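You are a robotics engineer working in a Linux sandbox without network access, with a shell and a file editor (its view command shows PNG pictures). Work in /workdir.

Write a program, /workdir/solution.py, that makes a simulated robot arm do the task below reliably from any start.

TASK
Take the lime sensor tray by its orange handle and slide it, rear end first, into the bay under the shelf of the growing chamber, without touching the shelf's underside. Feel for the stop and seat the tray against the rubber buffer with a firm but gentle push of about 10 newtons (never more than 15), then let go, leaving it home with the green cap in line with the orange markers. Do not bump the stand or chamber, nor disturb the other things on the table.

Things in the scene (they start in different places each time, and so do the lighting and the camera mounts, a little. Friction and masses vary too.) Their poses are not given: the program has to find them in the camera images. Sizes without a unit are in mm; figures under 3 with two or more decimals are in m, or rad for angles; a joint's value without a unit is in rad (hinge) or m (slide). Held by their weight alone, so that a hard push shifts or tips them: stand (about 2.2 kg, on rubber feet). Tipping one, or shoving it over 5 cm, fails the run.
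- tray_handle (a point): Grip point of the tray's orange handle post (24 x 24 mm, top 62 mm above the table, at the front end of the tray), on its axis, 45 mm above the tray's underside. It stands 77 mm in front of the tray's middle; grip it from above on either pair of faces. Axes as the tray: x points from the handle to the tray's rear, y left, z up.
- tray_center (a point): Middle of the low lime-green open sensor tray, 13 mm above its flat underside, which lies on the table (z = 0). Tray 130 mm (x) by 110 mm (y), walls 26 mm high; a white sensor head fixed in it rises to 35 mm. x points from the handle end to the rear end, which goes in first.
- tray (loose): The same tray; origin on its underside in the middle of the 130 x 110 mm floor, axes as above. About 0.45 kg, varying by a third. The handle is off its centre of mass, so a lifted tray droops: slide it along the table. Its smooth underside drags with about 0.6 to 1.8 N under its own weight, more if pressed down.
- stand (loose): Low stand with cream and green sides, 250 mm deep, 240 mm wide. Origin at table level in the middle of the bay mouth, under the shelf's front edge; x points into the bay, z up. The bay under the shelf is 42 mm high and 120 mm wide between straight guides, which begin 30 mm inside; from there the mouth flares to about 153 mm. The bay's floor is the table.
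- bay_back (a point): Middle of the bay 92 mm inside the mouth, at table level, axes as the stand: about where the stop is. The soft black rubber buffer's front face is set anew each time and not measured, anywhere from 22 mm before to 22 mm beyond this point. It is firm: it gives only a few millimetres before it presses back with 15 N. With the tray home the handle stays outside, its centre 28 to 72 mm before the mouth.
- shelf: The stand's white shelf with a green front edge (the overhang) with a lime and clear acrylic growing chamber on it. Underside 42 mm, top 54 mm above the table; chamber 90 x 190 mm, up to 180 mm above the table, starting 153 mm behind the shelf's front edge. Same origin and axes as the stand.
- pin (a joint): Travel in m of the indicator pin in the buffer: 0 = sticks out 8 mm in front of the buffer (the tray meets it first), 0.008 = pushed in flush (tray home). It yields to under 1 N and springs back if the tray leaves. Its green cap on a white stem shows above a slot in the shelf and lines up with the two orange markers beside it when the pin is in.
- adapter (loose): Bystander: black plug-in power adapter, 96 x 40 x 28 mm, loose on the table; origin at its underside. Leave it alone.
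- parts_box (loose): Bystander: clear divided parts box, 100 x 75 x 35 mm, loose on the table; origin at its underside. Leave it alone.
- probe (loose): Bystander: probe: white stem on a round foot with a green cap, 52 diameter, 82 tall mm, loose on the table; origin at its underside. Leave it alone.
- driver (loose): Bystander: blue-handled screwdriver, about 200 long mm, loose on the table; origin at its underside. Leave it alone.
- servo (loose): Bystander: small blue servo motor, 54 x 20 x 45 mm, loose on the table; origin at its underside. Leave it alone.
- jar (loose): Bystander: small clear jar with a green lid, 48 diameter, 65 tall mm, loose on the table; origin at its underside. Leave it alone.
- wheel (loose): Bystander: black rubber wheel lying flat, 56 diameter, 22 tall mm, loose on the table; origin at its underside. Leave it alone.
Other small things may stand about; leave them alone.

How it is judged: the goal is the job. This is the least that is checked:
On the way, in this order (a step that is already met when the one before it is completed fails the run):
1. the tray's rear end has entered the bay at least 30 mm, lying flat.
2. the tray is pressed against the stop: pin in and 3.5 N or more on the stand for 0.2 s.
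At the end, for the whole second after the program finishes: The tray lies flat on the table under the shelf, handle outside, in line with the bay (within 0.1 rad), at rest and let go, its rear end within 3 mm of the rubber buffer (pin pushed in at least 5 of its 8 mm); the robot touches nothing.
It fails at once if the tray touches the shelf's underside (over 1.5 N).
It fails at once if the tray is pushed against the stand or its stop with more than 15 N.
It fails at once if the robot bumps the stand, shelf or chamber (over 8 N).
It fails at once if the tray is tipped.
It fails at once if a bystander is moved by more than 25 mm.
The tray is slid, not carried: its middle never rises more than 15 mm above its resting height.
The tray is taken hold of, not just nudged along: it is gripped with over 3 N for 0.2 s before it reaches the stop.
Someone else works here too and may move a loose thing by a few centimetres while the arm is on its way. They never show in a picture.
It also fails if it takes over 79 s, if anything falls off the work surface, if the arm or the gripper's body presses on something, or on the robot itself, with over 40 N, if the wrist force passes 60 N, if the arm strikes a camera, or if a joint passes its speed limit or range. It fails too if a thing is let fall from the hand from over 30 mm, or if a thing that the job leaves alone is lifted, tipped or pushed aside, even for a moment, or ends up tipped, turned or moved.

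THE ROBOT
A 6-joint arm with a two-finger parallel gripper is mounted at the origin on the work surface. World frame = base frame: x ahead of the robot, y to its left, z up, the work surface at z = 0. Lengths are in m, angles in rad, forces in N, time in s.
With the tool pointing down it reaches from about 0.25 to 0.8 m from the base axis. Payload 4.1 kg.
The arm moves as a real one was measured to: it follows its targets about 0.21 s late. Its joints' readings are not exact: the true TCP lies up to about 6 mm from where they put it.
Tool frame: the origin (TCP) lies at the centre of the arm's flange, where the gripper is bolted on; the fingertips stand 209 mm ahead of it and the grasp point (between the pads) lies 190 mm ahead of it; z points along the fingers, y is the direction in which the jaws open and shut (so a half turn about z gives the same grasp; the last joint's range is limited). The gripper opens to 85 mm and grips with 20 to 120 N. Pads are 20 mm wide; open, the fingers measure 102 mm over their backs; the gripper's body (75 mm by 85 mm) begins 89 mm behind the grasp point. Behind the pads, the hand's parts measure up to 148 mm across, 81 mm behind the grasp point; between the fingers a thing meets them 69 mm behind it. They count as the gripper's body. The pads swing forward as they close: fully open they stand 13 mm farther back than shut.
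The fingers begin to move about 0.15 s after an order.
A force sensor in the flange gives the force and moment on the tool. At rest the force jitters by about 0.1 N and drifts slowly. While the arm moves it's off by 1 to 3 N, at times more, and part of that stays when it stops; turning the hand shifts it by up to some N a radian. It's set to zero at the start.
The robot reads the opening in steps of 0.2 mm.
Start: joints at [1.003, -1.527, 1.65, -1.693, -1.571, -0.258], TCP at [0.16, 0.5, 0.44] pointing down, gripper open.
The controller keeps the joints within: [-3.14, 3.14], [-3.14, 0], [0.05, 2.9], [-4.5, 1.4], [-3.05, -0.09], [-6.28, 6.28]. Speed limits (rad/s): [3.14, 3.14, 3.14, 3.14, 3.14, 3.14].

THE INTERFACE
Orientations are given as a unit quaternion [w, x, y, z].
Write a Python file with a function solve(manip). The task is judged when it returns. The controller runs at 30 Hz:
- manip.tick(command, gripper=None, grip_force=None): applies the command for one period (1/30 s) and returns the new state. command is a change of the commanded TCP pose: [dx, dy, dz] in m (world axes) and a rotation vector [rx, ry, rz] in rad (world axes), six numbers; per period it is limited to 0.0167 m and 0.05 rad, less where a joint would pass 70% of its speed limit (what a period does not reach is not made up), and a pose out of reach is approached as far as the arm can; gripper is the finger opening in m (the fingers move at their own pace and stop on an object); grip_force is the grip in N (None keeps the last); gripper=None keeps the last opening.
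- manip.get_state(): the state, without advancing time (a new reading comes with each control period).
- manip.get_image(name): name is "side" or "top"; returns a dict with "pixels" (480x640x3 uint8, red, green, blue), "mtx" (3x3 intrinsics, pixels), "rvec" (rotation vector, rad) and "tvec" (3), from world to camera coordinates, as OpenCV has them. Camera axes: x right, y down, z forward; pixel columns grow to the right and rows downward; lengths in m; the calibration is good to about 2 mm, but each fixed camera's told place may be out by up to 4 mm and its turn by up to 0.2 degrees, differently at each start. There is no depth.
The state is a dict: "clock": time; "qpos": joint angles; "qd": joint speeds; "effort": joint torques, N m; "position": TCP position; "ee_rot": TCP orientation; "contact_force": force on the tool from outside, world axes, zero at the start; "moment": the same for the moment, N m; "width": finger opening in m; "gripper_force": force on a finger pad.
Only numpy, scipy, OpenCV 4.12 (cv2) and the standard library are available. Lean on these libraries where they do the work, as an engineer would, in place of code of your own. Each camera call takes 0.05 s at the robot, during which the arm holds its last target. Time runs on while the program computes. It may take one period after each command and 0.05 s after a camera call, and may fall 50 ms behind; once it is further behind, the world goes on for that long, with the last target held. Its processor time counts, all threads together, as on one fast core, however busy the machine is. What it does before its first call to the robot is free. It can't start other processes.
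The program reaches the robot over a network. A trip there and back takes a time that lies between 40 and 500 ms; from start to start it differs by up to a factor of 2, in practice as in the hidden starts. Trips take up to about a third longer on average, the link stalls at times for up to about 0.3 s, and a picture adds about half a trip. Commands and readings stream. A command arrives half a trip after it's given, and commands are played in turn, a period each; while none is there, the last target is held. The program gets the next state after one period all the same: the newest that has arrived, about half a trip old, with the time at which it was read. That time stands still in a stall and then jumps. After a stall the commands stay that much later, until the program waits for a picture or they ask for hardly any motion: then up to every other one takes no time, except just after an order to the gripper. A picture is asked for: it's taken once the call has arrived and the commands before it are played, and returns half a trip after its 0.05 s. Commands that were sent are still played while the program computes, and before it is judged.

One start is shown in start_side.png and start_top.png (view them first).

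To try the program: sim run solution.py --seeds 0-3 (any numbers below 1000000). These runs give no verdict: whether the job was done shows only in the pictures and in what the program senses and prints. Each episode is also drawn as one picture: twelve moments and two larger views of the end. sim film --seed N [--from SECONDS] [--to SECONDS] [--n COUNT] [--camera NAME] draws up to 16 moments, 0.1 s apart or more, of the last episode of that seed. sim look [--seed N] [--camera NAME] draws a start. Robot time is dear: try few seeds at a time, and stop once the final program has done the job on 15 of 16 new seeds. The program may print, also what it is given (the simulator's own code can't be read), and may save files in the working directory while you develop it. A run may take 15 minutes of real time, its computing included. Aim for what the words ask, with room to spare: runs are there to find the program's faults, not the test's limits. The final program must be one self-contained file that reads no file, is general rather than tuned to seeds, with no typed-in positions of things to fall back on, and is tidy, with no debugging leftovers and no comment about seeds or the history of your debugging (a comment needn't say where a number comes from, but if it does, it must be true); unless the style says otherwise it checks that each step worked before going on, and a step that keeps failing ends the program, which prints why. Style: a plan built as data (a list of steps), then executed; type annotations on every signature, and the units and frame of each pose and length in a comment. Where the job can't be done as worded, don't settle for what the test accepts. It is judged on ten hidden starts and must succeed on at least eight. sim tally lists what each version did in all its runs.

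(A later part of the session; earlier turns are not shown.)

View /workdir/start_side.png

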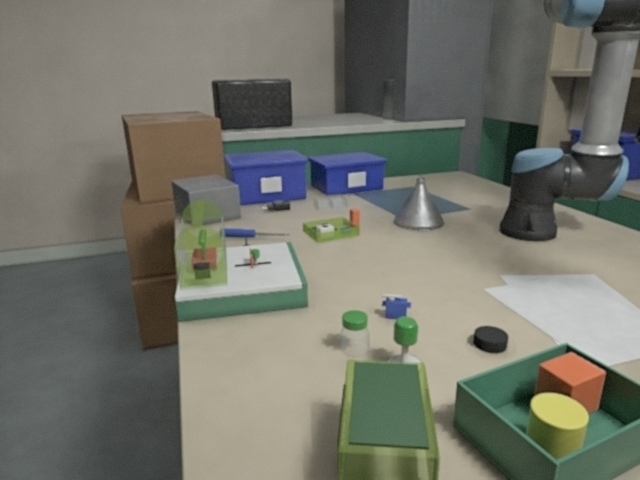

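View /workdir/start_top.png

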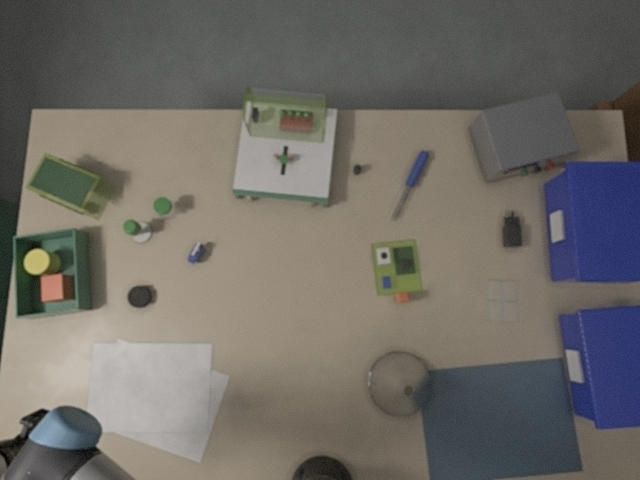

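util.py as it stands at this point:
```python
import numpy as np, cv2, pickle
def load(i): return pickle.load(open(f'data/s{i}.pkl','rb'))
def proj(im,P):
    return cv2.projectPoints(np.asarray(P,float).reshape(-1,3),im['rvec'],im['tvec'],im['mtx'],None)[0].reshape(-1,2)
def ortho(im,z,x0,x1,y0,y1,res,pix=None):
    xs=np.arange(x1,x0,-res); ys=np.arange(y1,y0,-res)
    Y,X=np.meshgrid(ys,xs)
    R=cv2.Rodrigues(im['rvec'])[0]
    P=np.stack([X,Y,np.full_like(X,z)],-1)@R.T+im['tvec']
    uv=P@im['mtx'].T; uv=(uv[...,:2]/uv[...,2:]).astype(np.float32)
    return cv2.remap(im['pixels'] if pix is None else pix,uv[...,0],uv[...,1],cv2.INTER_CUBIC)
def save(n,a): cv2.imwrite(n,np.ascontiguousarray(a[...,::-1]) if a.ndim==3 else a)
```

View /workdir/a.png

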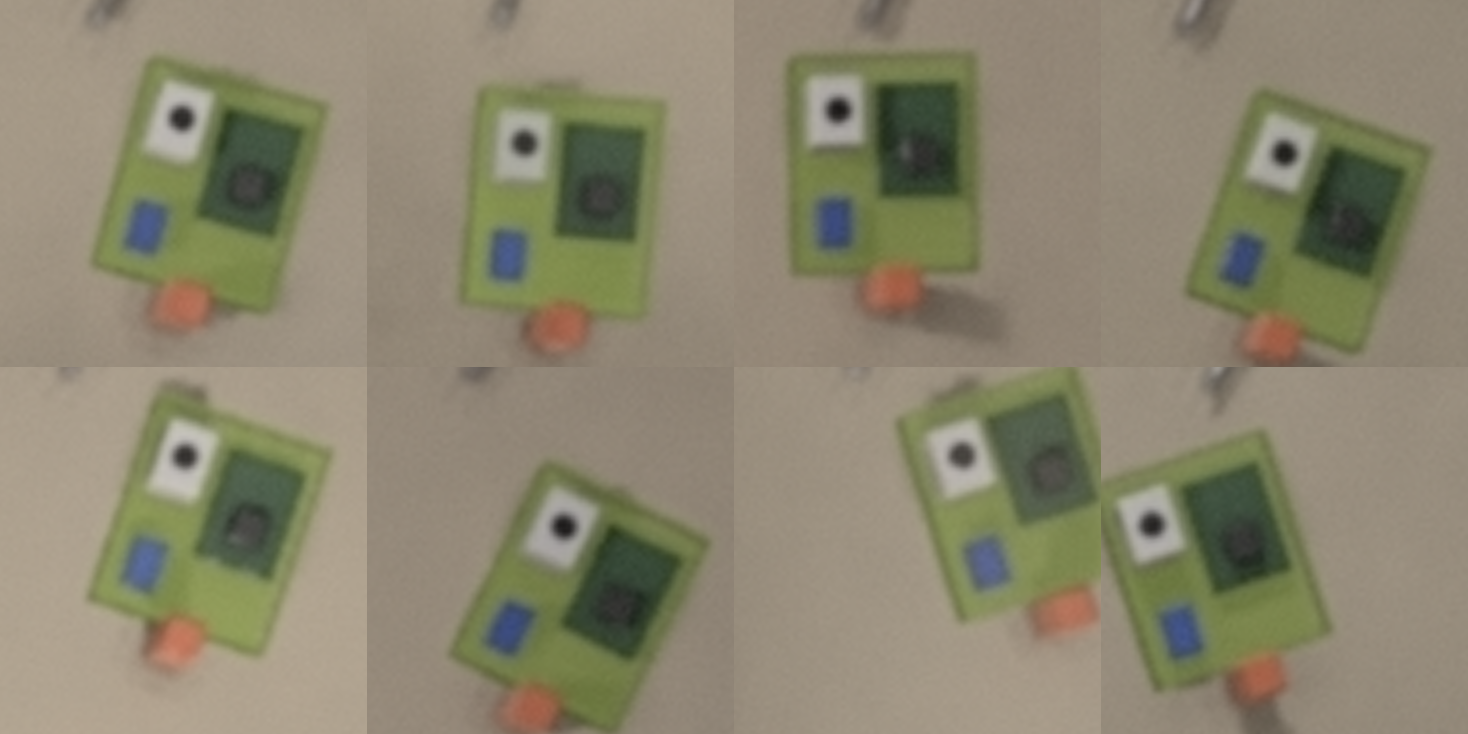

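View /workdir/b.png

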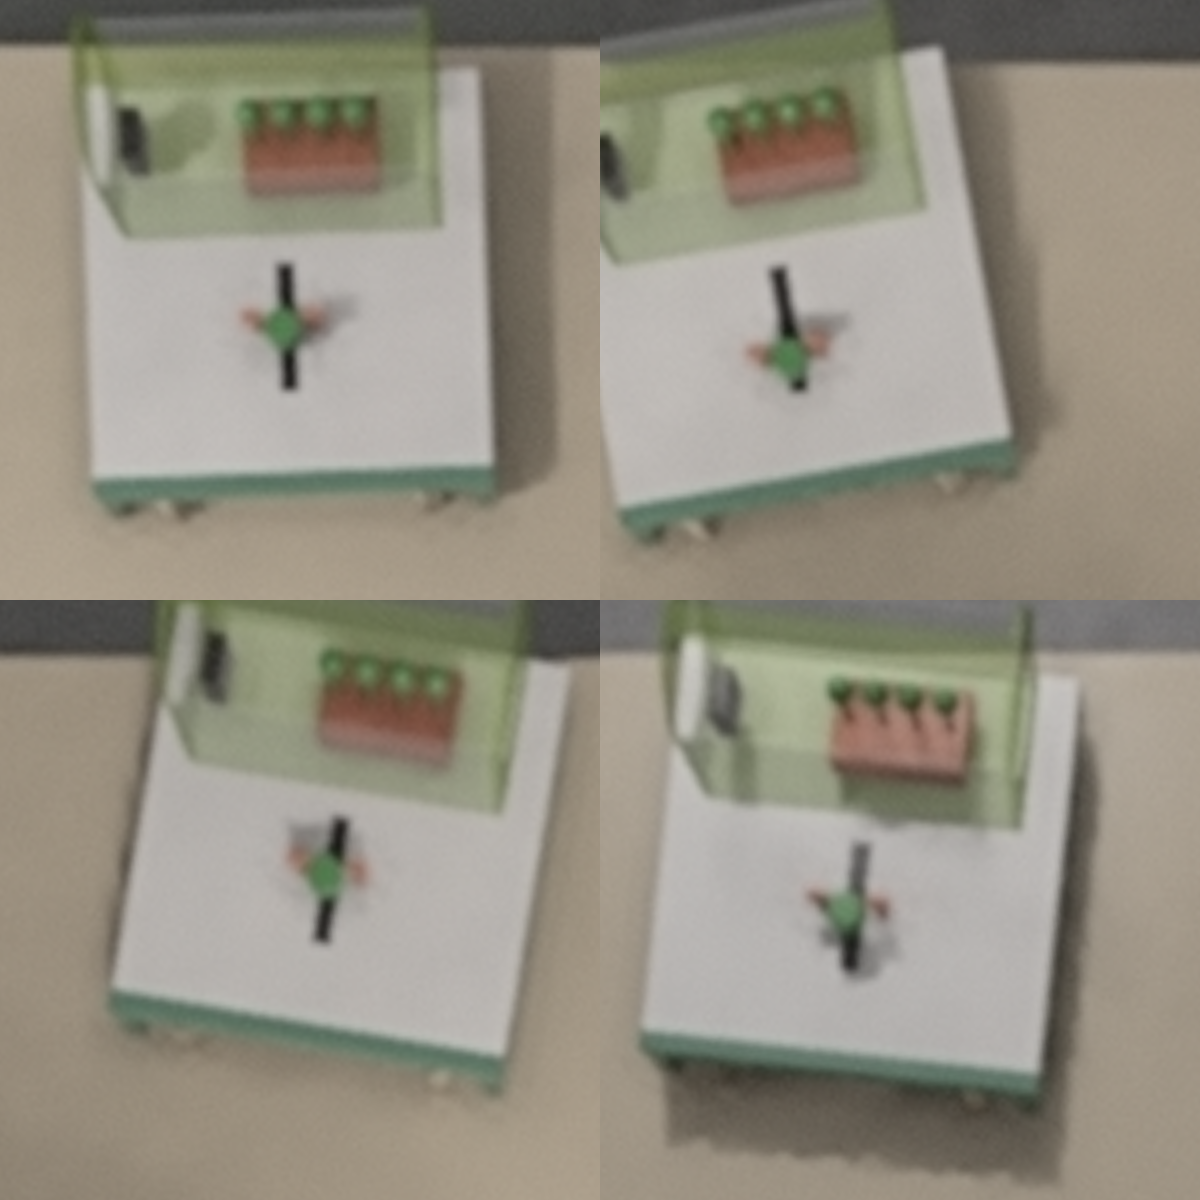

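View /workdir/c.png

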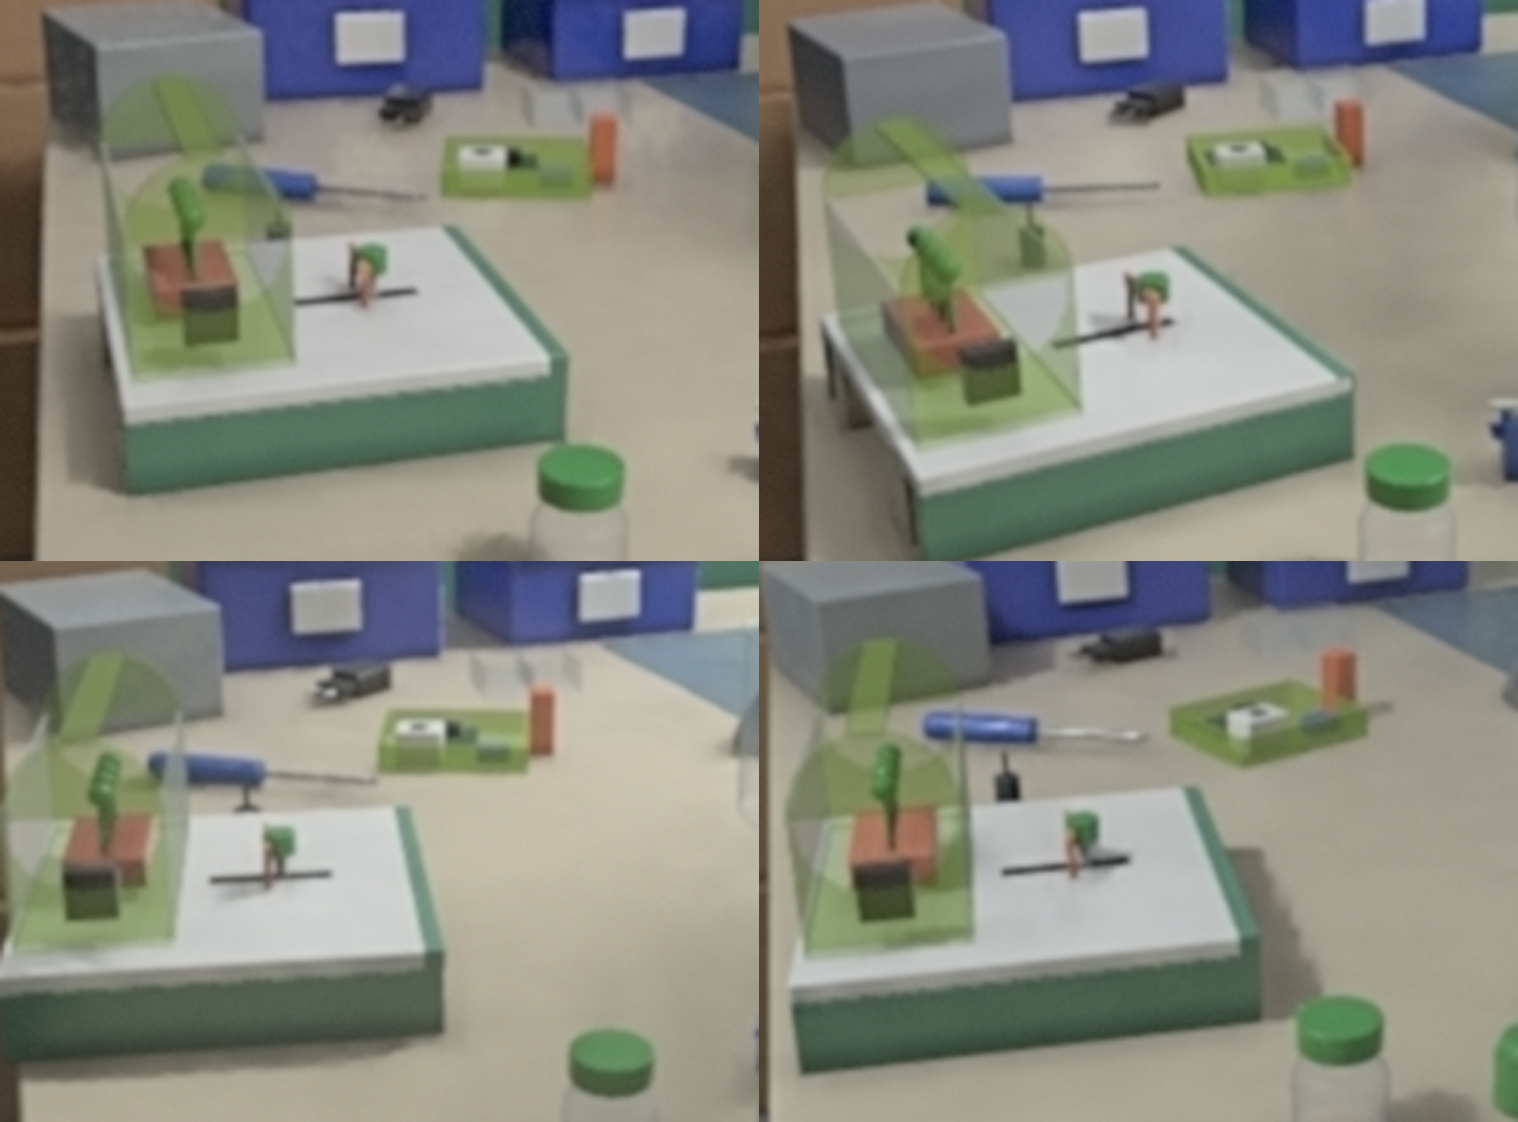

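```bash
cd /workdir; for s in $(seq 10 25); do sim look --seed $s --camera top; done >/dev/null; python3 -c "
from util import *
t=[cv2.imread(f'pics/look_{i}.png')[70:420,130:560] for i in range(5,21)]
cv2.imwrite('a.png',np.vstack([np.hstack(t[i:i+4]) for i in range(0,16,4)]))
out=[]
for i in range(8):
  d=load(i)['top']; pix=np.mean([x['pixels'] for x in d],0).astype(np.float32)
  o=ortho(d[0],0.0,0.2,0.9,-0.45,0.45,0.002,pix)
  t=np.median(o.reshape(-1,3),0); print(t)
  g=cv2.GaussianBlur(o/t,(0,0),1.2)
  L=g.mean(-1,keepdims=True); c=(g-L)/np.maximum(L,.6)
  bg=cv2.medianBlur(np.clip(c*400+128,0,255).astype(np.uint8),61).astype(np.float32)
  e=np.linalg.norm(c-(bg-128)/400,axis=-1)
  out.append(np.clip(e*3000,0,255).astype(np.uint8))
save('b.png',np.vstack([np.hstack(out[:4]),np.hstack(out[4:])]))
"
```

View /workdir/a.png

View /workdir/b.png

```text
[158.8169  147.65962 130.96048]
[155.62886 144.44574 127.50753]
[150.02515 138.02579 122.34776]
[147.1087  137.32593 121.30797]
[159.27615 148.35298 130.97107]
[147.33832 136.40399 121.86403]
[150.45639  140.08826  123.713196]
[150.55624 140.46364 124.96079]
```

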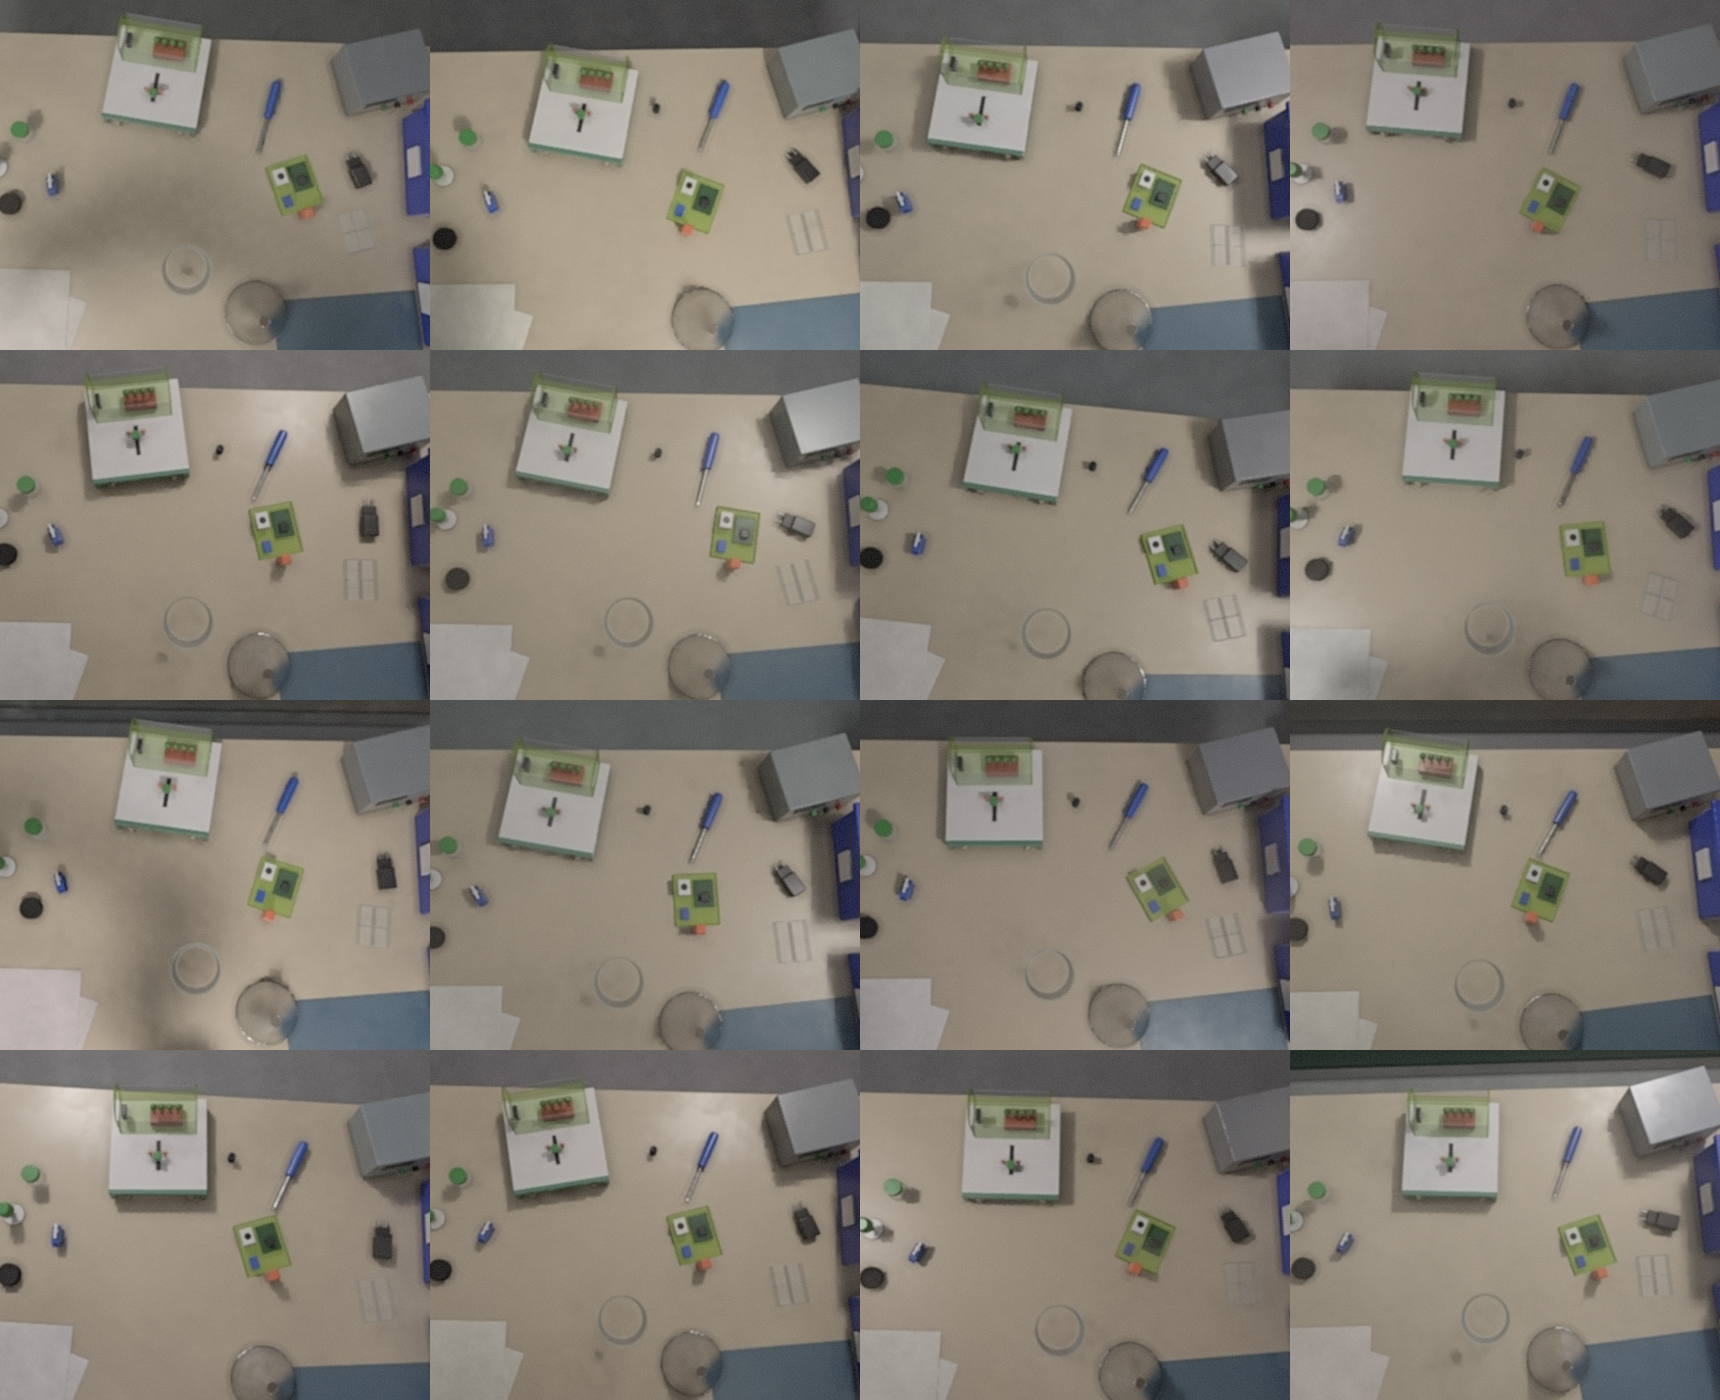

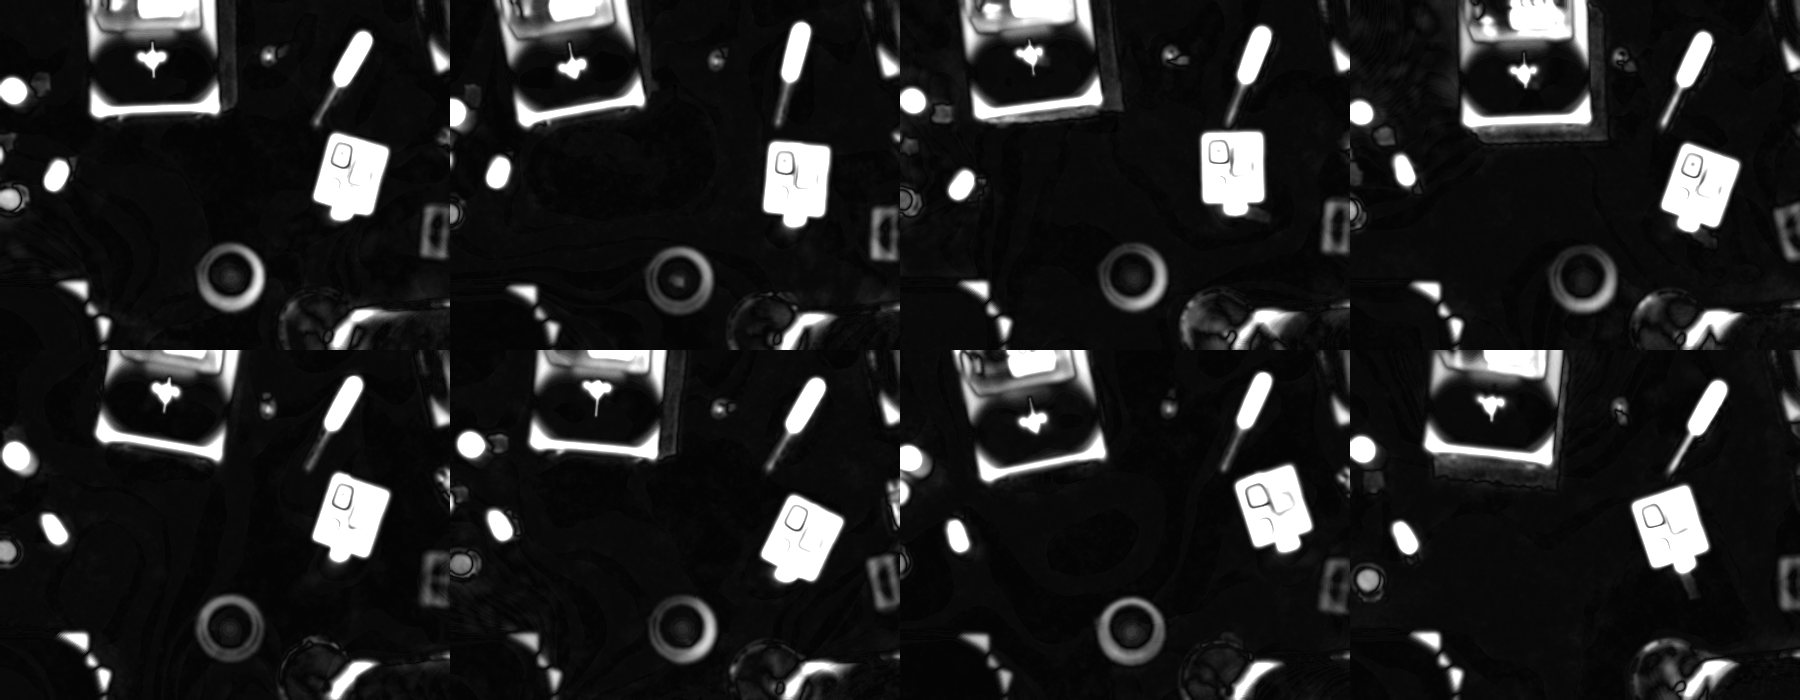

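```bash
cd /workdir; cat > p1_vision.py <<'E'
"""Slide the sensor tray into the bay under the shelf and seat it with about 10 N.

Units: m, rad, N, s. World frame: the robot's base, z up from the table.
A flat pose is [x, y, yaw] in the world frame unless its comment says otherwise.
Tray frame: origin mid-floor, x from the handle to the rear. Stand frame: origin
in the middle of the bay mouth at table level, x into the bay. Both have y left.
"""
from __future__ import annotations

from dataclasses import dataclass, field
from typing import Any, Callable

import cv2
import numpy as np
from scipy import ndimage, optimize
from scipy.spatial.transform import Rotation

Array = np.ndarray

# Tray, m, tray frame.
TRAY_HALF_LENGTH = 0.065
TRAY_HALF_WIDTH = 0.055
TRAY_HEIGHT = 0.026
HANDLE_X = -0.077
HANDLE_WIDTH = 0.024

# Stand, m, stand frame.
STAND_DEPTH = 0.250
STAND_HALF_WIDTH = 0.120
SHELF_TOP = 0.054
TRIM_DEPTH = 0.008             # the shelf's green front edge
SLOT_HALF_WIDTH = 0.004
CAP_HEIGHT = 0.088
BUFFER_RANGE = (0.070, 0.114)  # x of the buffer's face
PIN_TRAVEL = 0.008

# The part of the table that is searched: (x min, x max, y min, y max), m, world frame.
WORKSPACE = (0.15, 1.00, -0.60, 0.60)


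class StepFailed(Exception):
    """A step did not achieve what it should; the message says why."""


# ---------------------------------------------------------------- geometry

def wrap(angle: float) -> float:
    """The same angle within +-pi, rad."""
    return float((angle + np.pi) % (2 * np.pi) - np.pi)


def place(pose: Array, points: Array) -> Array:
    """Points (..., 2 or 3), m, from the frame of a flat pose into the world frame."""
    points = np.array(points, float)
    c, s = np.cos(pose[2]), np.sin(pose[2])
    points[..., :2] = points[..., :2] @ np.array([[c, s], [-s, c]]) + pose[:2]
    return points


def compose(pose: Array, local: Array) -> Array:
    """The flat pose `local`, given in the frame of `pose`, in the world frame."""
    return np.append(place(pose, local[:2]), pose[2] + local[2])


def relative(frame: Array, pose: Array) -> Array:
    """The flat pose `pose` (world frame) in the frame of the flat pose `frame`."""
    xy = place(np.array([0.0, 0.0, -frame[2]]), pose[:2] - frame[:2])
    return np.append(xy, wrap(pose[2] - frame[2]))


def grid(box: tuple[float, ...], cell: float, z: float) -> Array:
    """Points (rows along x, columns along y, 3), m, that cover (x0, x1, y0, y1) at height z."""
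    x, y = np.meshgrid(np.arange(box[0], box[1], cell), np.arange(box[2], box[3], cell),
                       indexing="ij")
    return np.dstack([x, y, np.full_like(x, z)])


# ---------------------------------------------------------------- vision

class View:
    """A calibrated picture, with colours scaled so that the bare table is (1, 1, 1)."""

    def __init__(self, shots: list[dict[str, Any]]) -> None:
        self.mtx = np.asarray(shots[0]["mtx"], float)
        self.rot = Rotation.from_rotvec(np.ravel(shots[0]["rvec"])).as_matrix()
        self.shift = np.ravel(shots[0]["tvec"])
        self.origin = -self.rot.T @ self.shift  # m, world frame
        self.rgb = np.mean([shot["pixels"] for shot in shots], axis=0, dtype=np.float32)
        colours = self.colours(grid(WORKSPACE, 0.01, 0.0)).reshape(-1, 3)
        red, green, blue = colours.T
        beige = (red > green) & (green > blue) & (blue > 0.7 * red) & (blue < 0.93 * red)
        self.rgb /= np.median(colours[beige] if beige.any() else colours, axis=0)

    def project(self, points: Array) -> Array:
        """Pixels (..., 2) of points (..., 3), m, world frame."""
        rays = (points @ self.rot.T + self.shift) @ self.mtx.T
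        return rays[..., :2] / rays[..., 2:]

    def sample(self, pixels: Array) -> Array:
        """Colours (n, m, 3) at pixels (n, m, 2)."""
        return cv2.remap(self.rgb, pixels.astype(np.float32), None, cv2.INTER_CUBIC)

    def colours(self, points: Array) -> Array:
        """Colours (n, m, 3) seen at points (n, m, 3), m, world frame."""
        return self.sample(self.project(points))


def colour_mask(rgb: Array, name: str) -> Array:
    """Where a table-scaled picture has the named colour, as 0 or 1."""
    red, green, blue = np.moveaxis(rgb, -1, 0)
    if name == "lime":
        mask = (blue < 0.82 * green) & (red < 0.97 * green)
    elif name == "green":
        mask = (red < 0.80 * green) & (green - red > 0.08)
    elif name == "orange":
        mask = (green < 0.80 * red) & (red - green > 0.15)
    else:  # white is bluer than the beige table
        mask = (blue > 1.08 * red) & (green < 1.15 * red) & (green > 0.85)
    return mask.astype(np.float32)


@dataclass(frozen=True)
class Patch:
    """A rectangle that has a colour (weight > 0) or lacks it (weight < 0)."""
    colour: str
    box: tuple[float, float, float, float]  # x0, x1, y0, y1; m, the thing's frame
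    weight: float


@dataclass(frozen=True)
class Edge:
    """A straight edge; a mix of red, green and blue is higher on its left, seen from above."""
    start: tuple[float, float]  # m, the thing's frame
    end: tuple[float, float]    # m, the thing's frame
    top: float                  # m above the table
    foot: float                 # m above the table: the outline if its outer face is in view
    mix: tuple[float, float, float]
    contrast: float             # least step in the mix that counts


@dataclass(frozen=True)
class Model:
    """What a thing looks like from above."""
    name: str
    height: float  # m above the table, of the patches
    patches: tuple[Patch, ...]
    edges: tuple[Edge, ...]


def tray_model() -> Model:
    """A lime rectangle with an orange post at its front; lengths in m, tray frame."""
    x, y = TRAY_HALF_LENGTH, TRAY_HALF_WIDTH
    lime = (0.0, 1.0, -1.0)
    outline = [((-x, -y), (x, -y)), ((x, -y), (x, y)), ((x, y), (-x, y)),
               ((-x, y), (-x, 0.022)), ((-x, -0.022), (-x, -y))]
    return Model("tray", TRAY_HEIGHT, (
        Patch("lime", (-x, x, -y, y), 2.0),
        Patch("lime", (-x - 0.02, x + 0.02, -y - 0.02, y + 0.02), -1.5),
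        Patch("orange", (HANDLE_X - 0.012, HANDLE_X + 0.012, -0.012, 0.012), 0.4),
    ), tuple(Edge(a, b, TRAY_HEIGHT, 0.0, lime, 0.15) for a, b in outline))


def stand_model() -> Model:
    """A white shelf with a green front and a black slot; lengths in m, stand frame."""
    x, y, s, z = TRIM_DEPTH, STAND_HALF_WIDTH, SLOT_HALF_WIDTH, SHELF_TOP
    bright, bluish = (1.0, 0.0, 0.0), (-1.0, 0.0, 1.0)
    return Model("stand", z, (
        Patch("white", (x, 0.15, -y, y), 1.0),
        Patch("white", (-0.03, 0.15, -y - 0.03, y + 0.03), -0.8),
        Patch("green", (-0.004, x, -y, y), 0.4),
        Patch("lime", (0.16, 0.24, -0.09, 0.09), 0.2),
    ), (
        Edge((x, y), (x, -y), z, z, bright, 0.25),
        Edge((x, -y), (0.15, -y), z, z, bluish, 0.06),
        Edge((0.15, y), (x, y), z, z, bluish, 0.06),
        Edge((0.055, s), (0.135, s), z, z, bright, 0.4),
        Edge((0.135, -s), (0.055, -s), z, z, bright, 0.4),
    ))


TRAY, STAND = tray_model(), stand_model()


def search(view: View, model: Model, near: Array | None) -> Array:
    """The flat pose at which the model's patches match best, anywhere or near a flat pose."""
    cell = 0.004  # m
    if near is None:
        box, yaws = WORKSPACE, np.arange(-np.pi, np.pi, 0.1)
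    else:
        box = (near[0] - 0.35, near[0] + 0.35, near[1] - 0.35, near[1] + 0.35)
        yaws = near[2] + np.arange(-0.6, 0.61, 0.1)
    points = grid(box, cell, model.height)
    rgb = view.colours(points)
    masks = {patch.colour: colour_mask(rgb, patch.colour) for patch in model.patches}
    reach = cell * np.ceil(1.15 * max(np.abs(p.box).max() for p in model.patches) / cell + 8)
    offsets = grid((-reach, reach + cell / 2) * 2, cell, 0.0)
    best_score, best = -np.inf, np.zeros(3)
    for yaw in yaws:
        x, y, _ = np.moveaxis(place(np.array([0.0, 0.0, -yaw]), offsets), -1, 0)
        score = np.zeros(points.shape[:2], np.float32)
        for patch in model.patches:
            x0, x1, y0, y1 = patch.box
            inside = ((x >= x0) & (x <= x1) & (y >= y0) & (y <= y1)).astype(np.float32)
            score += cv2.filter2D(masks[patch.colour], -1, inside * patch.weight / inside.sum(),
                                  borderType=cv2.BORDER_CONSTANT)
        peak = np.unravel_index(score.argmax(), score.shape)
        if score[peak] > best_score:
            best_score, best = score[peak], np.append(points[peak][:2], yaw)
    return best


def measure_edge(view: View, edge: Edge, pose: Array, reach: float) -> tuple[Array, ...]:
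    """Look for an edge within `reach` pixels of where a flat pose puts it.

    Returns points on it (m, the thing's frame), the pixels at which they were
    found, the edge's normal in the picture, and which of them were clearly seen.
    """
    start, end = np.array(edge.start), np.array(edge.end)
    length = np.linalg.norm(end - start)
    along = np.append((end - start) / length, 0.0)
    left = np.array([-along[1], along[0], 0.0])
    camera = relative(pose, np.append(view.origin[:2], 0.0))[:2]
    height = edge.foot if (camera - start) @ left[:2] < 0 else edge.top
    points = np.append(start, height) + np.arange(0.006, length - 0.005, 0.003)[:, None] * along
    pixels = view.project(place(pose, points))
    tangent = view.project(place(pose, points + 0.001 * along)) - pixels
    normal = tangent[:, ::-1] * [1, -1] / np.linalg.norm(tangent, axis=1, keepdims=True)
    offsets = np.arange(-reach - 2, reach + 2.01, 0.25)  # pixels
    profile = view.sample(pixels[:, None] + offsets[:, None] * normal[:, None]) @ np.array(edge.mix)
    slope = ndimage.gaussian_filter(profile, (0.8, 2.5), order=(0, 1))
    peak = slope[:, 8:-8].argmax(axis=1) + 8
    rows = np.arange(len(points))
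    before, at, after = (slope[rows, peak + k] for k in (-1, 0, 1))
    fraction = np.clip(0.5 * (before - after) / np.minimum(before - 2 * at + after, -1e-9), -1, 1)
    step = profile[rows, peak + 8] - profile[rows, peak - 8]
    seen = (step > edge.contrast) & (at >= before) & (at >= after)
    return points, pixels + (offsets[peak] + 0.25 * fraction)[:, None] * normal, normal, seen


def refine(view: View, model: Model, pose: Array) -> tuple[Array, Array]:
    """Fit a flat pose to the model's edges; also returns the share of each edge that agrees."""
    for reach in (5.0, 3.0, 1.5):  # pixels
        parts = [measure_edge(view, edge, pose, reach) for edge in model.edges]
        points, pixels, normals, seen = (np.concatenate(column) for column in zip(*parts))
        if seen.sum() < 10:
            return pose, np.zeros(len(parts))

        def misfit(trial: Array) -> Array:
            return seen * np.sum((view.project(place(trial, points)) - pixels) * normals, axis=1)

        pose = optimize.least_squares(misfit, pose, loss="cauchy", f_scale=reach / 4,
                                      x_scale=[0.001, 0.001, 0.01], max_nfev=20).x
    agrees = seen & (np.abs(misfit(pose)) < 0.8)
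    cuts = np.cumsum([len(part[0]) for part in parts])[:-1]
    return pose, np.array([part.mean() for part in np.split(agrees, cuts)])


def find_cap(view: View, stand: Array) -> float | None:
    """x of the indicator's green cap, m, stand frame; None if it is hidden."""
    points = grid((0.04, 0.14, -0.016, 0.016), 0.001, CAP_HEIGHT)
    rgb = view.colours(place(stand, points))
    weight = np.maximum(rgb[..., 1] - np.maximum(rgb[..., 0], rgb[..., 2]) - 0.08, 0.0)
    if np.count_nonzero(weight) < 150:
        return None
    return float(np.average(points[..., 0], weights=weight))
E
cat > t1.py <<'E'
from util import *
from p1_vision import *
import time
np.set_printoptions(precision=4,suppress=True,linewidth=200)
for i in range(8):
    d=load(i); v=View(d['top'][:1]); w=View(d['side'][:1]); v2=View(d['top'][1:2])
    for m in (TRAY,STAND):
        t=time.process_time(); p0=search(v,m,None); t1=time.process_time(); p,q=refine(v,m,p0); t2=time.process_time()
        ps,qs=refine(w,m,p)
        print(i,m.name,p,p0-p,q.round(2),'rep',refine(v2,m,p)[0]-p,'side',ps-p,qs.round(2),round(t1-t,2),round(t2-t1,2))
    print('   cap',find_cap(v,p),find_cap(v2,p))
E
python3 t1.py
```

```text
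0 tray [ 0.5506 -0.248  -0.2787] [-0.0006 -0.      0.0371] [1. 1. 1. 1. 1.] rep [0.0001 0.0001 0.0012] side [-0.0022  0.0043  0.0108] [0.62 0.91 1.   0.   0.  ] 2.3 0.03
0 stand [0.6688 0.134  0.0356] [ 0.0012 -0.002   0.0228] [1.   1.   1.   0.7  0.74] rep [ 0.      0.0001 -0.0002] side [-0.0031  0.0044  0.0037] [1.   0.98 0.   0.52 0.17] 4.01 0.02
   cap 0.08419498633792642 0.08411303831841767
1 tray [ 0.5402 -0.2395 -0.0917] [0.0018 0.0035 0.0501] [1.   0.91 1.   1.   1.  ] rep [ 0.0001 -0.     -0.0025] side [ 0.0025 -0.0101 -0.0033] [1.   1.   1.   0.   0.75] 1.89 0.01
1 stand [0.6686 0.1798 0.1789] [-0.0026  0.0042 -0.0205] [1.   1.   1.   0.61 0.7 ] rep [-0.     -0.      0.0006] side [ 0.0042 -0.0036 -0.0004] [1.   0.84 0.61 0.7  0.  ] 3.23 0.02
   cap 0.067609899157907 0.06764319277162965
2 tray [ 0.5636 -0.2117  0.0168] [-0.0016  0.0037  0.0416] [1.   0.97 1.   1.   1.  ] rep [0.     0.0001 0.0024] side [-0.0019  0.0085 -0.0008] [1. 1. 1. 0. 0.] 1.86 0.02
2 stand [0.6737 0.1682 0.1291] [ 0.0003 -0.0042  0.0293] [1.   1.   1.   0.65 0.57] rep [ 0.     -0.      0.0003] side [-0.0014  0.006   0.0014] [1.   0.8  0.   0.83 0.22] 3.98 0.02
   cap 0.08830559729583133 0.08841906136112432
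3 tray [ 0.5285 -0.2464 -0.3402] [0.0015 0.0024 0.0986] [1. 1. 1. 1. 1.] rep [ 0.0001 -0.0001 -0.0009] side [-0.005  -0.0088  0.0177] [0.8  0.97 1.   1.   0.25] 2.25 0.02
3 stand [0.6493 0.0938 0.0335] [-0.0033 -0.0018  0.0249] [1.   1.   1.   0.7  0.74] rep [0.     0.0001 0.0001] side [-0.0039 -0.0049 -0.0048] [1.   0.84 0.   0.39 0.17] 3.79 0.02
   cap 0.07836676281632692 0.07823379472092239
4 tray [ 0.5671 -0.2479 -0.3287] [0.0029 0.0039 0.0871] [1.   0.94 1.   1.   1.  ] rep [-0.0001  0.     -0.002 ] side [ 0.0017 -0.0027  0.0093] [0.4  0.39 1.   0.75 0.  ] 2.17 0.02
4 stand [ 0.6984  0.1271 -0.1701] [-0.0004 -0.0031  0.0285] [1.   1.   1.   0.61 0.74] rep [-0.     -0.0001  0.0006] side [0.0016 0.0009 0.0036] [1.   1.   1.   0.13 0.43] 3.44 0.02
   cap 0.08658663709795135 0.08673489580932384
5 tray [ 0.5229 -0.2497 -0.4584] [-0.0009  0.0017  0.0168] [1. 1. 1. 1. 1.] rep [ 0.     -0.0001  0.0003] side [ 0.0024  0.0043 -0.0329] [0.78 0.15 1.   1.   0.  ] 2.1 0.02
5 stand [ 0.6908  0.1575 -0.0893] [-0.0008 -0.0015  0.0477] [1.   1.   1.   0.65 0.74] rep [ 0.     -0.      0.0005] side [0.001  0.0052 0.0058] [1.   1.   0.   0.43 0.  ] 4.29 0.02
   cap 0.10042474803611635 0.10041404549911406
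6 tray [ 0.5862 -0.2927  0.3089] [-0.0002  0.0047  0.0495] [1.   0.91 1.   1.   1.  ] rep [0.0002 0.0001 0.0006] side [-0.0027  0.0007  0.0074] [0.95 1.   1.   0.75 1.  ] 2.4 0.02
6 stand [0.6607 0.1562 0.1983] [-0.0027  0.0038 -0.0399] [1.   1.   1.   0.65 0.61] rep [ 0.      0.     -0.0003] side [-0.0019  0.0046 -0.0047] [1.   0.82 1.   0.7  0.  ] 4.31 0.02
   cap 0.07058196476001774 0.07066358796727049
7 tray [ 0.5451 -0.1871  0.3207] [-0.0031  0.0031  0.0377] [1. 1. 1. 1. 1.] rep [-0.     -0.      0.0046] side [-0.0011  0.0005 -0.0016] [0.8  1.   1.   0.62 1.  ] 2.3 0.02
7 stand [ 0.6809  0.1667 -0.1082] [-0.0029  0.0013 -0.0334] [1.   1.   1.   0.3  0.78] rep [-0.      0.0001 -0.0008] side [ 0.0005  0.0048 -0.0013] [1.   1.   1.   0.78 0.  ] 3.71 0.02
   cap 0.0801288216685049 0.08014017689315907
```

```bash
cd /workdir; python3 - <<'E'
s=open('p1_vision.py').read()
a=s.index('def search('); b=s.index('def measure_edge')
s=s[:a]+'''def search(view: View, model: Model, near: Array | None) -> Array:
    """The flat pose at which the model's patches match best, anywhere or near a flat pose."""
    cell = 0.004  # m
    if near is None:
        centre = np.reshape(WORKSPACE, (2, 2)).mean(axis=1)
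        radius, yaws = 0.6, np.arange(-np.pi, np.pi, 0.1)
    else:
        centre, radius, yaws = near[:2], 0.1, near[2] + np.arange(-0.6, 0.61, 0.1)
    boxes = [np.round(np.array(patch.box) / cell).astype(int) for patch in model.patches]
    border = int(np.abs(boxes).max())
    half = round(radius / cell) + border
    points = cell * grid((-half, half + 1) * 2, 1.0, model.height / cell)
    rgb = view.colours(place(np.append(centre, 0.0), points))
    masks = {patch.colour: colour_mask(rgb, patch.colour) for patch in model.patches}
    count = 2 * (half - border) + 1
    best_score, best = -np.inf, np.zeros(3)
    for yaw in yaws:
        turn = cv2.getRotationMatrix2D((half, half), -np.degrees(yaw), 1.0)
        sums = {colour: cv2.integral(cv2.warpAffine(mask, turn, mask.shape), sdepth=cv2.CV_32F)
                for colour, mask in masks.items()}
        score = np.zeros((count, count), np.float32)
        for patch, box in zip(model.patches, boxes):
            x0, x1, y0, y1 = (slice(border + k, border + k + count) for k in box)
            total = sums[patch.colour]
            area = float((box[1] - box[0]) * (box[3] - box[2]))
            score += (total[x1, y1] - total[x0, y1] - total[x1, y0] + total[x0, y0]) * (
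                patch.weight / area)
        row, column = np.unravel_index(score.argmax(), score.shape)
        if score[row, column] > best_score:
            offset = points[border + row, border + column, :2] - cell / 2
            best_score, best = score[row, column], np.append(place(np.append(centre, yaw), offset), yaw)
    return best


'''+s[b:]
open('p1_vision.py','w').write(s)
E
python3 t1.py | cut -c1-100,170-
cat > logger.py <<'E'

class _Log:
    def __init__(s, m): s.m=m; s.states=[]; s.images=[]; s.cmds=[]
    def tick(s,c,gripper=None,grip_force=None):
        st=s.m.tick(c,gripper=gripper,grip_force=grip_force); s.states.append(st); s.cmds.append(np.array(c)); return st
    def get_state(s): return s.m.get_state()
    def get_image(s,n):
        im=s.m.get_image(n); s.images.append((n,len(s.states),s.m.get_state()['clock'],im)); return im
_solve=solve
def solve(manip):
    import pickle,time
    L=_Log(manip)
    try: _solve(L)
    finally:
        f='data/run_%d.pkl'%(time.time_ns()//1000%10**10)
        pickle.dump(dict(states=L.states,cmds=L.cmds,images=L.images),open(f,'wb')); print(f)
E
cat > ex.py <<'E'

def solve(m):
    np.set_printoptions(precision=4,suppress=True,linewidth=200)
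    st=m.get_state()
    R=Rotation.from_quat(st['ee_rot'],scalar_first=True).as_matrix()
    cur=np.append(st['position']-[0,0,0.19],np.arctan2(R[1,0],R[0,0]))
    def hold(t,**k):
        for _ in range(int(t*30)): s=m.tick(np.zeros(6),**k)
        return s
    def move(g,T,lim=25):
        nonlocal cur
        a=cur.copy(); n=int(T*30)
        for i in range(1,n+1):
            u=i/n; p=a+(np.array(g)-a)*(3*u*u-2*u**3); d=p-cur; cur=p
            s=m.tick([*d[:3],0,0,d[3]])
            if np.linalg.norm(s['contact_force'])>lim: print('force',s['contact_force']); raise SystemExit
    def look(tag):
        m.get_image('top'); s=hold(0.6); v=View([m.get_image('top')]); m.get_image('side')
        print(tag,round(s['clock'],2),s['position']-[0,0,.19]-cur[:3],s['contact_force'],s['moment'],s['width'],s['gripper_force'])
        return v
    v=look('start')
    tray=refine(v,TRAY,search(v,TRAY,None))[0]; stand=refine(v,STAND,search(v,STAND,None))[0]
    print(tray,stand)
    h=compose(tray,np.array([HANDLE_X,0,0]))
    move([h[0],h[1],0.25,h[2]],3.5); v=look('high')
    move([h[0],h[1],0.11,h[2]],1.2); v=look('hover')
    t2,q=refine(v,TRAY,search(v,TRAY,tray)); print(t2,q)
    if q[:3].mean()>.5: tray=t2
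    h=compose(tray,np.array([HANDLE_X,0,0]))
    move([h[0],h[1],0.11,h[2]],.6)
    move([h[0],h[1],0.051,h[2]],1.2); v=look('down'); print(refine(v,TRAY,tray))
    hold(1.5,gripper=0.0,grip_force=40); v=look('grip'); print(refine(v,TRAY,tray))
    stand,q=refine(v,STAND,search(v,STAND,stand)); print(stand,q)
    g=compose(stand,np.array([-0.142-0.025,0,0]))
    move([0.455,h[1],0.051,h[2]],1.2); look('back')
    move([0.455,g[1],0.051,g[2]],6); look('side')
    move([g[0],g[1],0.051,g[2]],1.5); v=look('staged')
    print(refine(v,STAND,stand)); t2,q=refine(v,TRAY,search(v,TRAY,compose(g,np.array([.077,0,0])))); print(relative(stand,t2),q)
    for dz in (-0.0005,-0.0005,0.001,0.0005,0.0005,-0.001):
        move(cur+[0,0,dz,0],.2); look('dz %g'%dz)
E
cat p1_vision.py ex.py logger.py > dev.py; sim run dev.py --seeds 0
```

```text
0 tray [ 0.5506 -0.248  -0.2788] [-0.0014  0.001   0.0372] [1. 1. 1. 1. 1.] rep [0.0001 0.0001 0.001
0 stand [0.6688 0.134  0.0356] [ 0.0007 -0.0023  0.0228] [1.   1.   1.   0.7  0.74] rep [ 0.      0.7] 0.63 0.02
   cap 0.08419750574921443 0.0841151344110714
1 tray [ 0.5402 -0.2395 -0.0916] [-0.001   0.0028  0.05  ] [1.   0.91 1.   1.   1.  ] rep [ 0.0001 -.75] 0.32 0.01
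1 stand [0.6686 0.1798 0.1789] [ 0.0007  0.0033 -0.0205] [1.   1.   1.   0.61 0.7 ] rep [-0.     -0. ] 0.59 0.02
   cap 0.06760770010764659 0.06764152606826791
2 tray [ 0.5636 -0.2117  0.017 ] [-0.0023  0.0005  0.0414] [1.   0.97 1.   1.   1.  ] rep [0.     0.2
2 stand [0.6737 0.1682 0.1291] [-0.0018 -0.0008  0.0293] [1.   1.   1.   0.65 0.57] rep [-0.     -0.2] 0.6 0.02
   cap 0.08830425884463161 0.08841812140423996
3 tray [ 0.5285 -0.2464 -0.3401] [-0.0001  0.0019 -0.0015] [1. 1. 1. 1. 1.] rep [ 0.0001 -0.0001 -0.0.02
3 stand [0.6493 0.0938 0.0335] [-0.0017  0.0006  0.025 ] [1.   1.   1.   0.7  0.74] rep [0.     0.000.59 0.02
   cap 0.0783667514505241 0.07823411131581037
4 tray [ 0.5671 -0.2479 -0.3288] [-0.0022 -0.0012 -0.0128] [1.   0.94 1.   1.   1.  ] rep [-0.0001  .  ] 0.28 0.02
4 stand [ 0.6984  0.1271 -0.1701] [-0.0024 -0.0009  0.0285] [1.   1.   1.   0.61 0.74] rep [-0.     3] 0.57 0.02
   cap 0.08658622872157101 0.086734285522012
5 tray [ 0.5229 -0.2497 -0.4585] [-0.0006  0.0025  0.0169] [1. 1. 1. 1. 1.] rep [-0.     -0.0001  0.0.02
5 stand [ 0.6908  0.1575 -0.0893] [ 0.0007 -0.0042  0.0477] [1.   1.   1.   0.65 0.74] rep [ 0.      ] 0.57 0.02
   cap 0.10042623864091556 0.10041625301484132
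6 tray [ 0.5862 -0.2927  0.3088] [-0.0031  0.0031  0.0496] [1.   0.91 1.   1.   1.  ] rep [0.0002 0.] 0.26 0.02
6 stand [0.6607 0.1562 0.1983] [-0.0001  0.0053 -0.0399] [1.   1.   1.   0.65 0.61] rep [ 0.      0. ] 0.57 0.02
   cap 0.07057906961219187 0.07066076401345005
7 tray [ 0.5451 -0.1871  0.3207] [-0.0013  0.0024  0.0377] [1. 1. 1. 1. 1.] rep [-0.     -0.      0..02
7 stand [ 0.6809  0.1667 -0.1082] [-0.003   0.0025 -0.0334] [1.   1.   1.   0.3  0.78] rep [-0.     0.  ] 0.59 0.02
   cap 0.08012688799419787 0.08013792183213399
seed 0: ran (35.34 s, 0.38 s of it while the program computed)
  peaks (forces smoothed over 0.04 s; joint_speed as a share of its limit): {'wrist_N': 21.6, 'joint_speed': 0.32}
  printed:
    start 0.73 [ 0.  0. -0.] [-0.0748  0.0671 -0.0989] [-0.002   0.0043 -0.0071] 0.085478 0.0
    [ 0.5506 -0.2479 -0.2754] [0.6688 0.1341 0.0351]
    high 5.63 [-0.  0. -0.] [ 4.3261 -6.4194 -0.0819] [-0.1945 -0.155  -0.0733] 0.085478 0.0
    hover 7.92 [0. 0. 0.] [ 5.2883 -6.1053  0.109 ] [-0.1858 -0.1915 -0.0728] 0.085478 0.0
    [ 0.5509 -0.2473 -0.2786] [0.2   1.    0.7   0.125 0.   ]
    down 10.84 [0. 0. 0.] [ 4.755  -6.4455  0.3435] [-0.203  -0.1624 -0.0688] 0.085478 0.0
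    (array([ 0.5507, -0.2475, -0.2779]), array([0.2  , 1.   , 0.725, 0.   , 0.   ]))
    grip 13.44 [ 0.0001 -0.      0.0003] [ 3.909  -6.2134  4.7169] [-0.0556  0.0555 -0.0666] 0.021646 42.755573987960815
    (array([ 0.5512, -0.2472, -0.2877]), array([0.175, 1.   , 1.   , 0.125, 0.   ]))
    [0.6688 0.1341 0.0356] [1.     1.     1.     0.6522 0.7391]
    back 15.74 [ 0.0001 -0.      0.0003] [ 6.7481 -7.0472  2.3467] [-0.155  -0.6921 -0.0543] 0.021646 42.49306797981262
    side 22.84 [ 0.0001 -0.0001  0.0002] [ 4.8126 -6.5087  2.1937] [-0.781  -0.1248 -0.1617] 0.021646 42.510568499565125
    staged 25.44 [-0.      0.      0.0003] [ 1.325  -4.7954  5.9719] [-0.3278  0.7177 -0.0597] 0.021646 42.83439517021179
    (array([0.6687, 0.134 , 0.0353]), array([1.    , 1.    , 1.    , 0.6957, 0.7391]))
    [-0.0884 -0.0007 -0.0087] [0.8 1.  0.  0.  0. ]
    dz -0.0005 26.74 [0.0001 0.     0.0007] [-0.6776 -5.1395 13.0939] [-0.3724  1.3157 -0.068 ] 0.021646 43.56389343738556
    dz -0.0005 28.24 [0.0001 0.     0.0011] [-2.7418 -5.3301 20.2785] [-0.4055  1.886  -0.0607] 0.021646 44.28452253341675
    dz 0.001 29.54 [ 0.0002 -0.      0.0003] [ 5.8266 -4.7088  2.0906] [-0.2827 -0.6248 -0.0339] 0.021646 42.552940249443054
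    dz 0.0005 30.98 [-0.     -0.     -0.0001] [ 5.3641 -4.9888 -2.2704] [-0.3248 -0.3629 -0.0299] 0.021646 42.10536003112793
    dz 0.0005 32.29 [-0.0001 -0.     -0.0002] [ 5.1736 -4.8656 -3.1072] [-0.2705 -0.2369 -0.0457] 0.021646 41.96610152721405
    dz -0.001 33.59 [-0.      0.      0.0003] [ 1.7299 -4.447   6.8658] [-0.3003  0.7216 -0.0699] 0.021646 42.891181111335754
    data/run_2347350559.pkl
seed 0 drawn, picture: /workdir/pics/film_9_0.png
1 run
```

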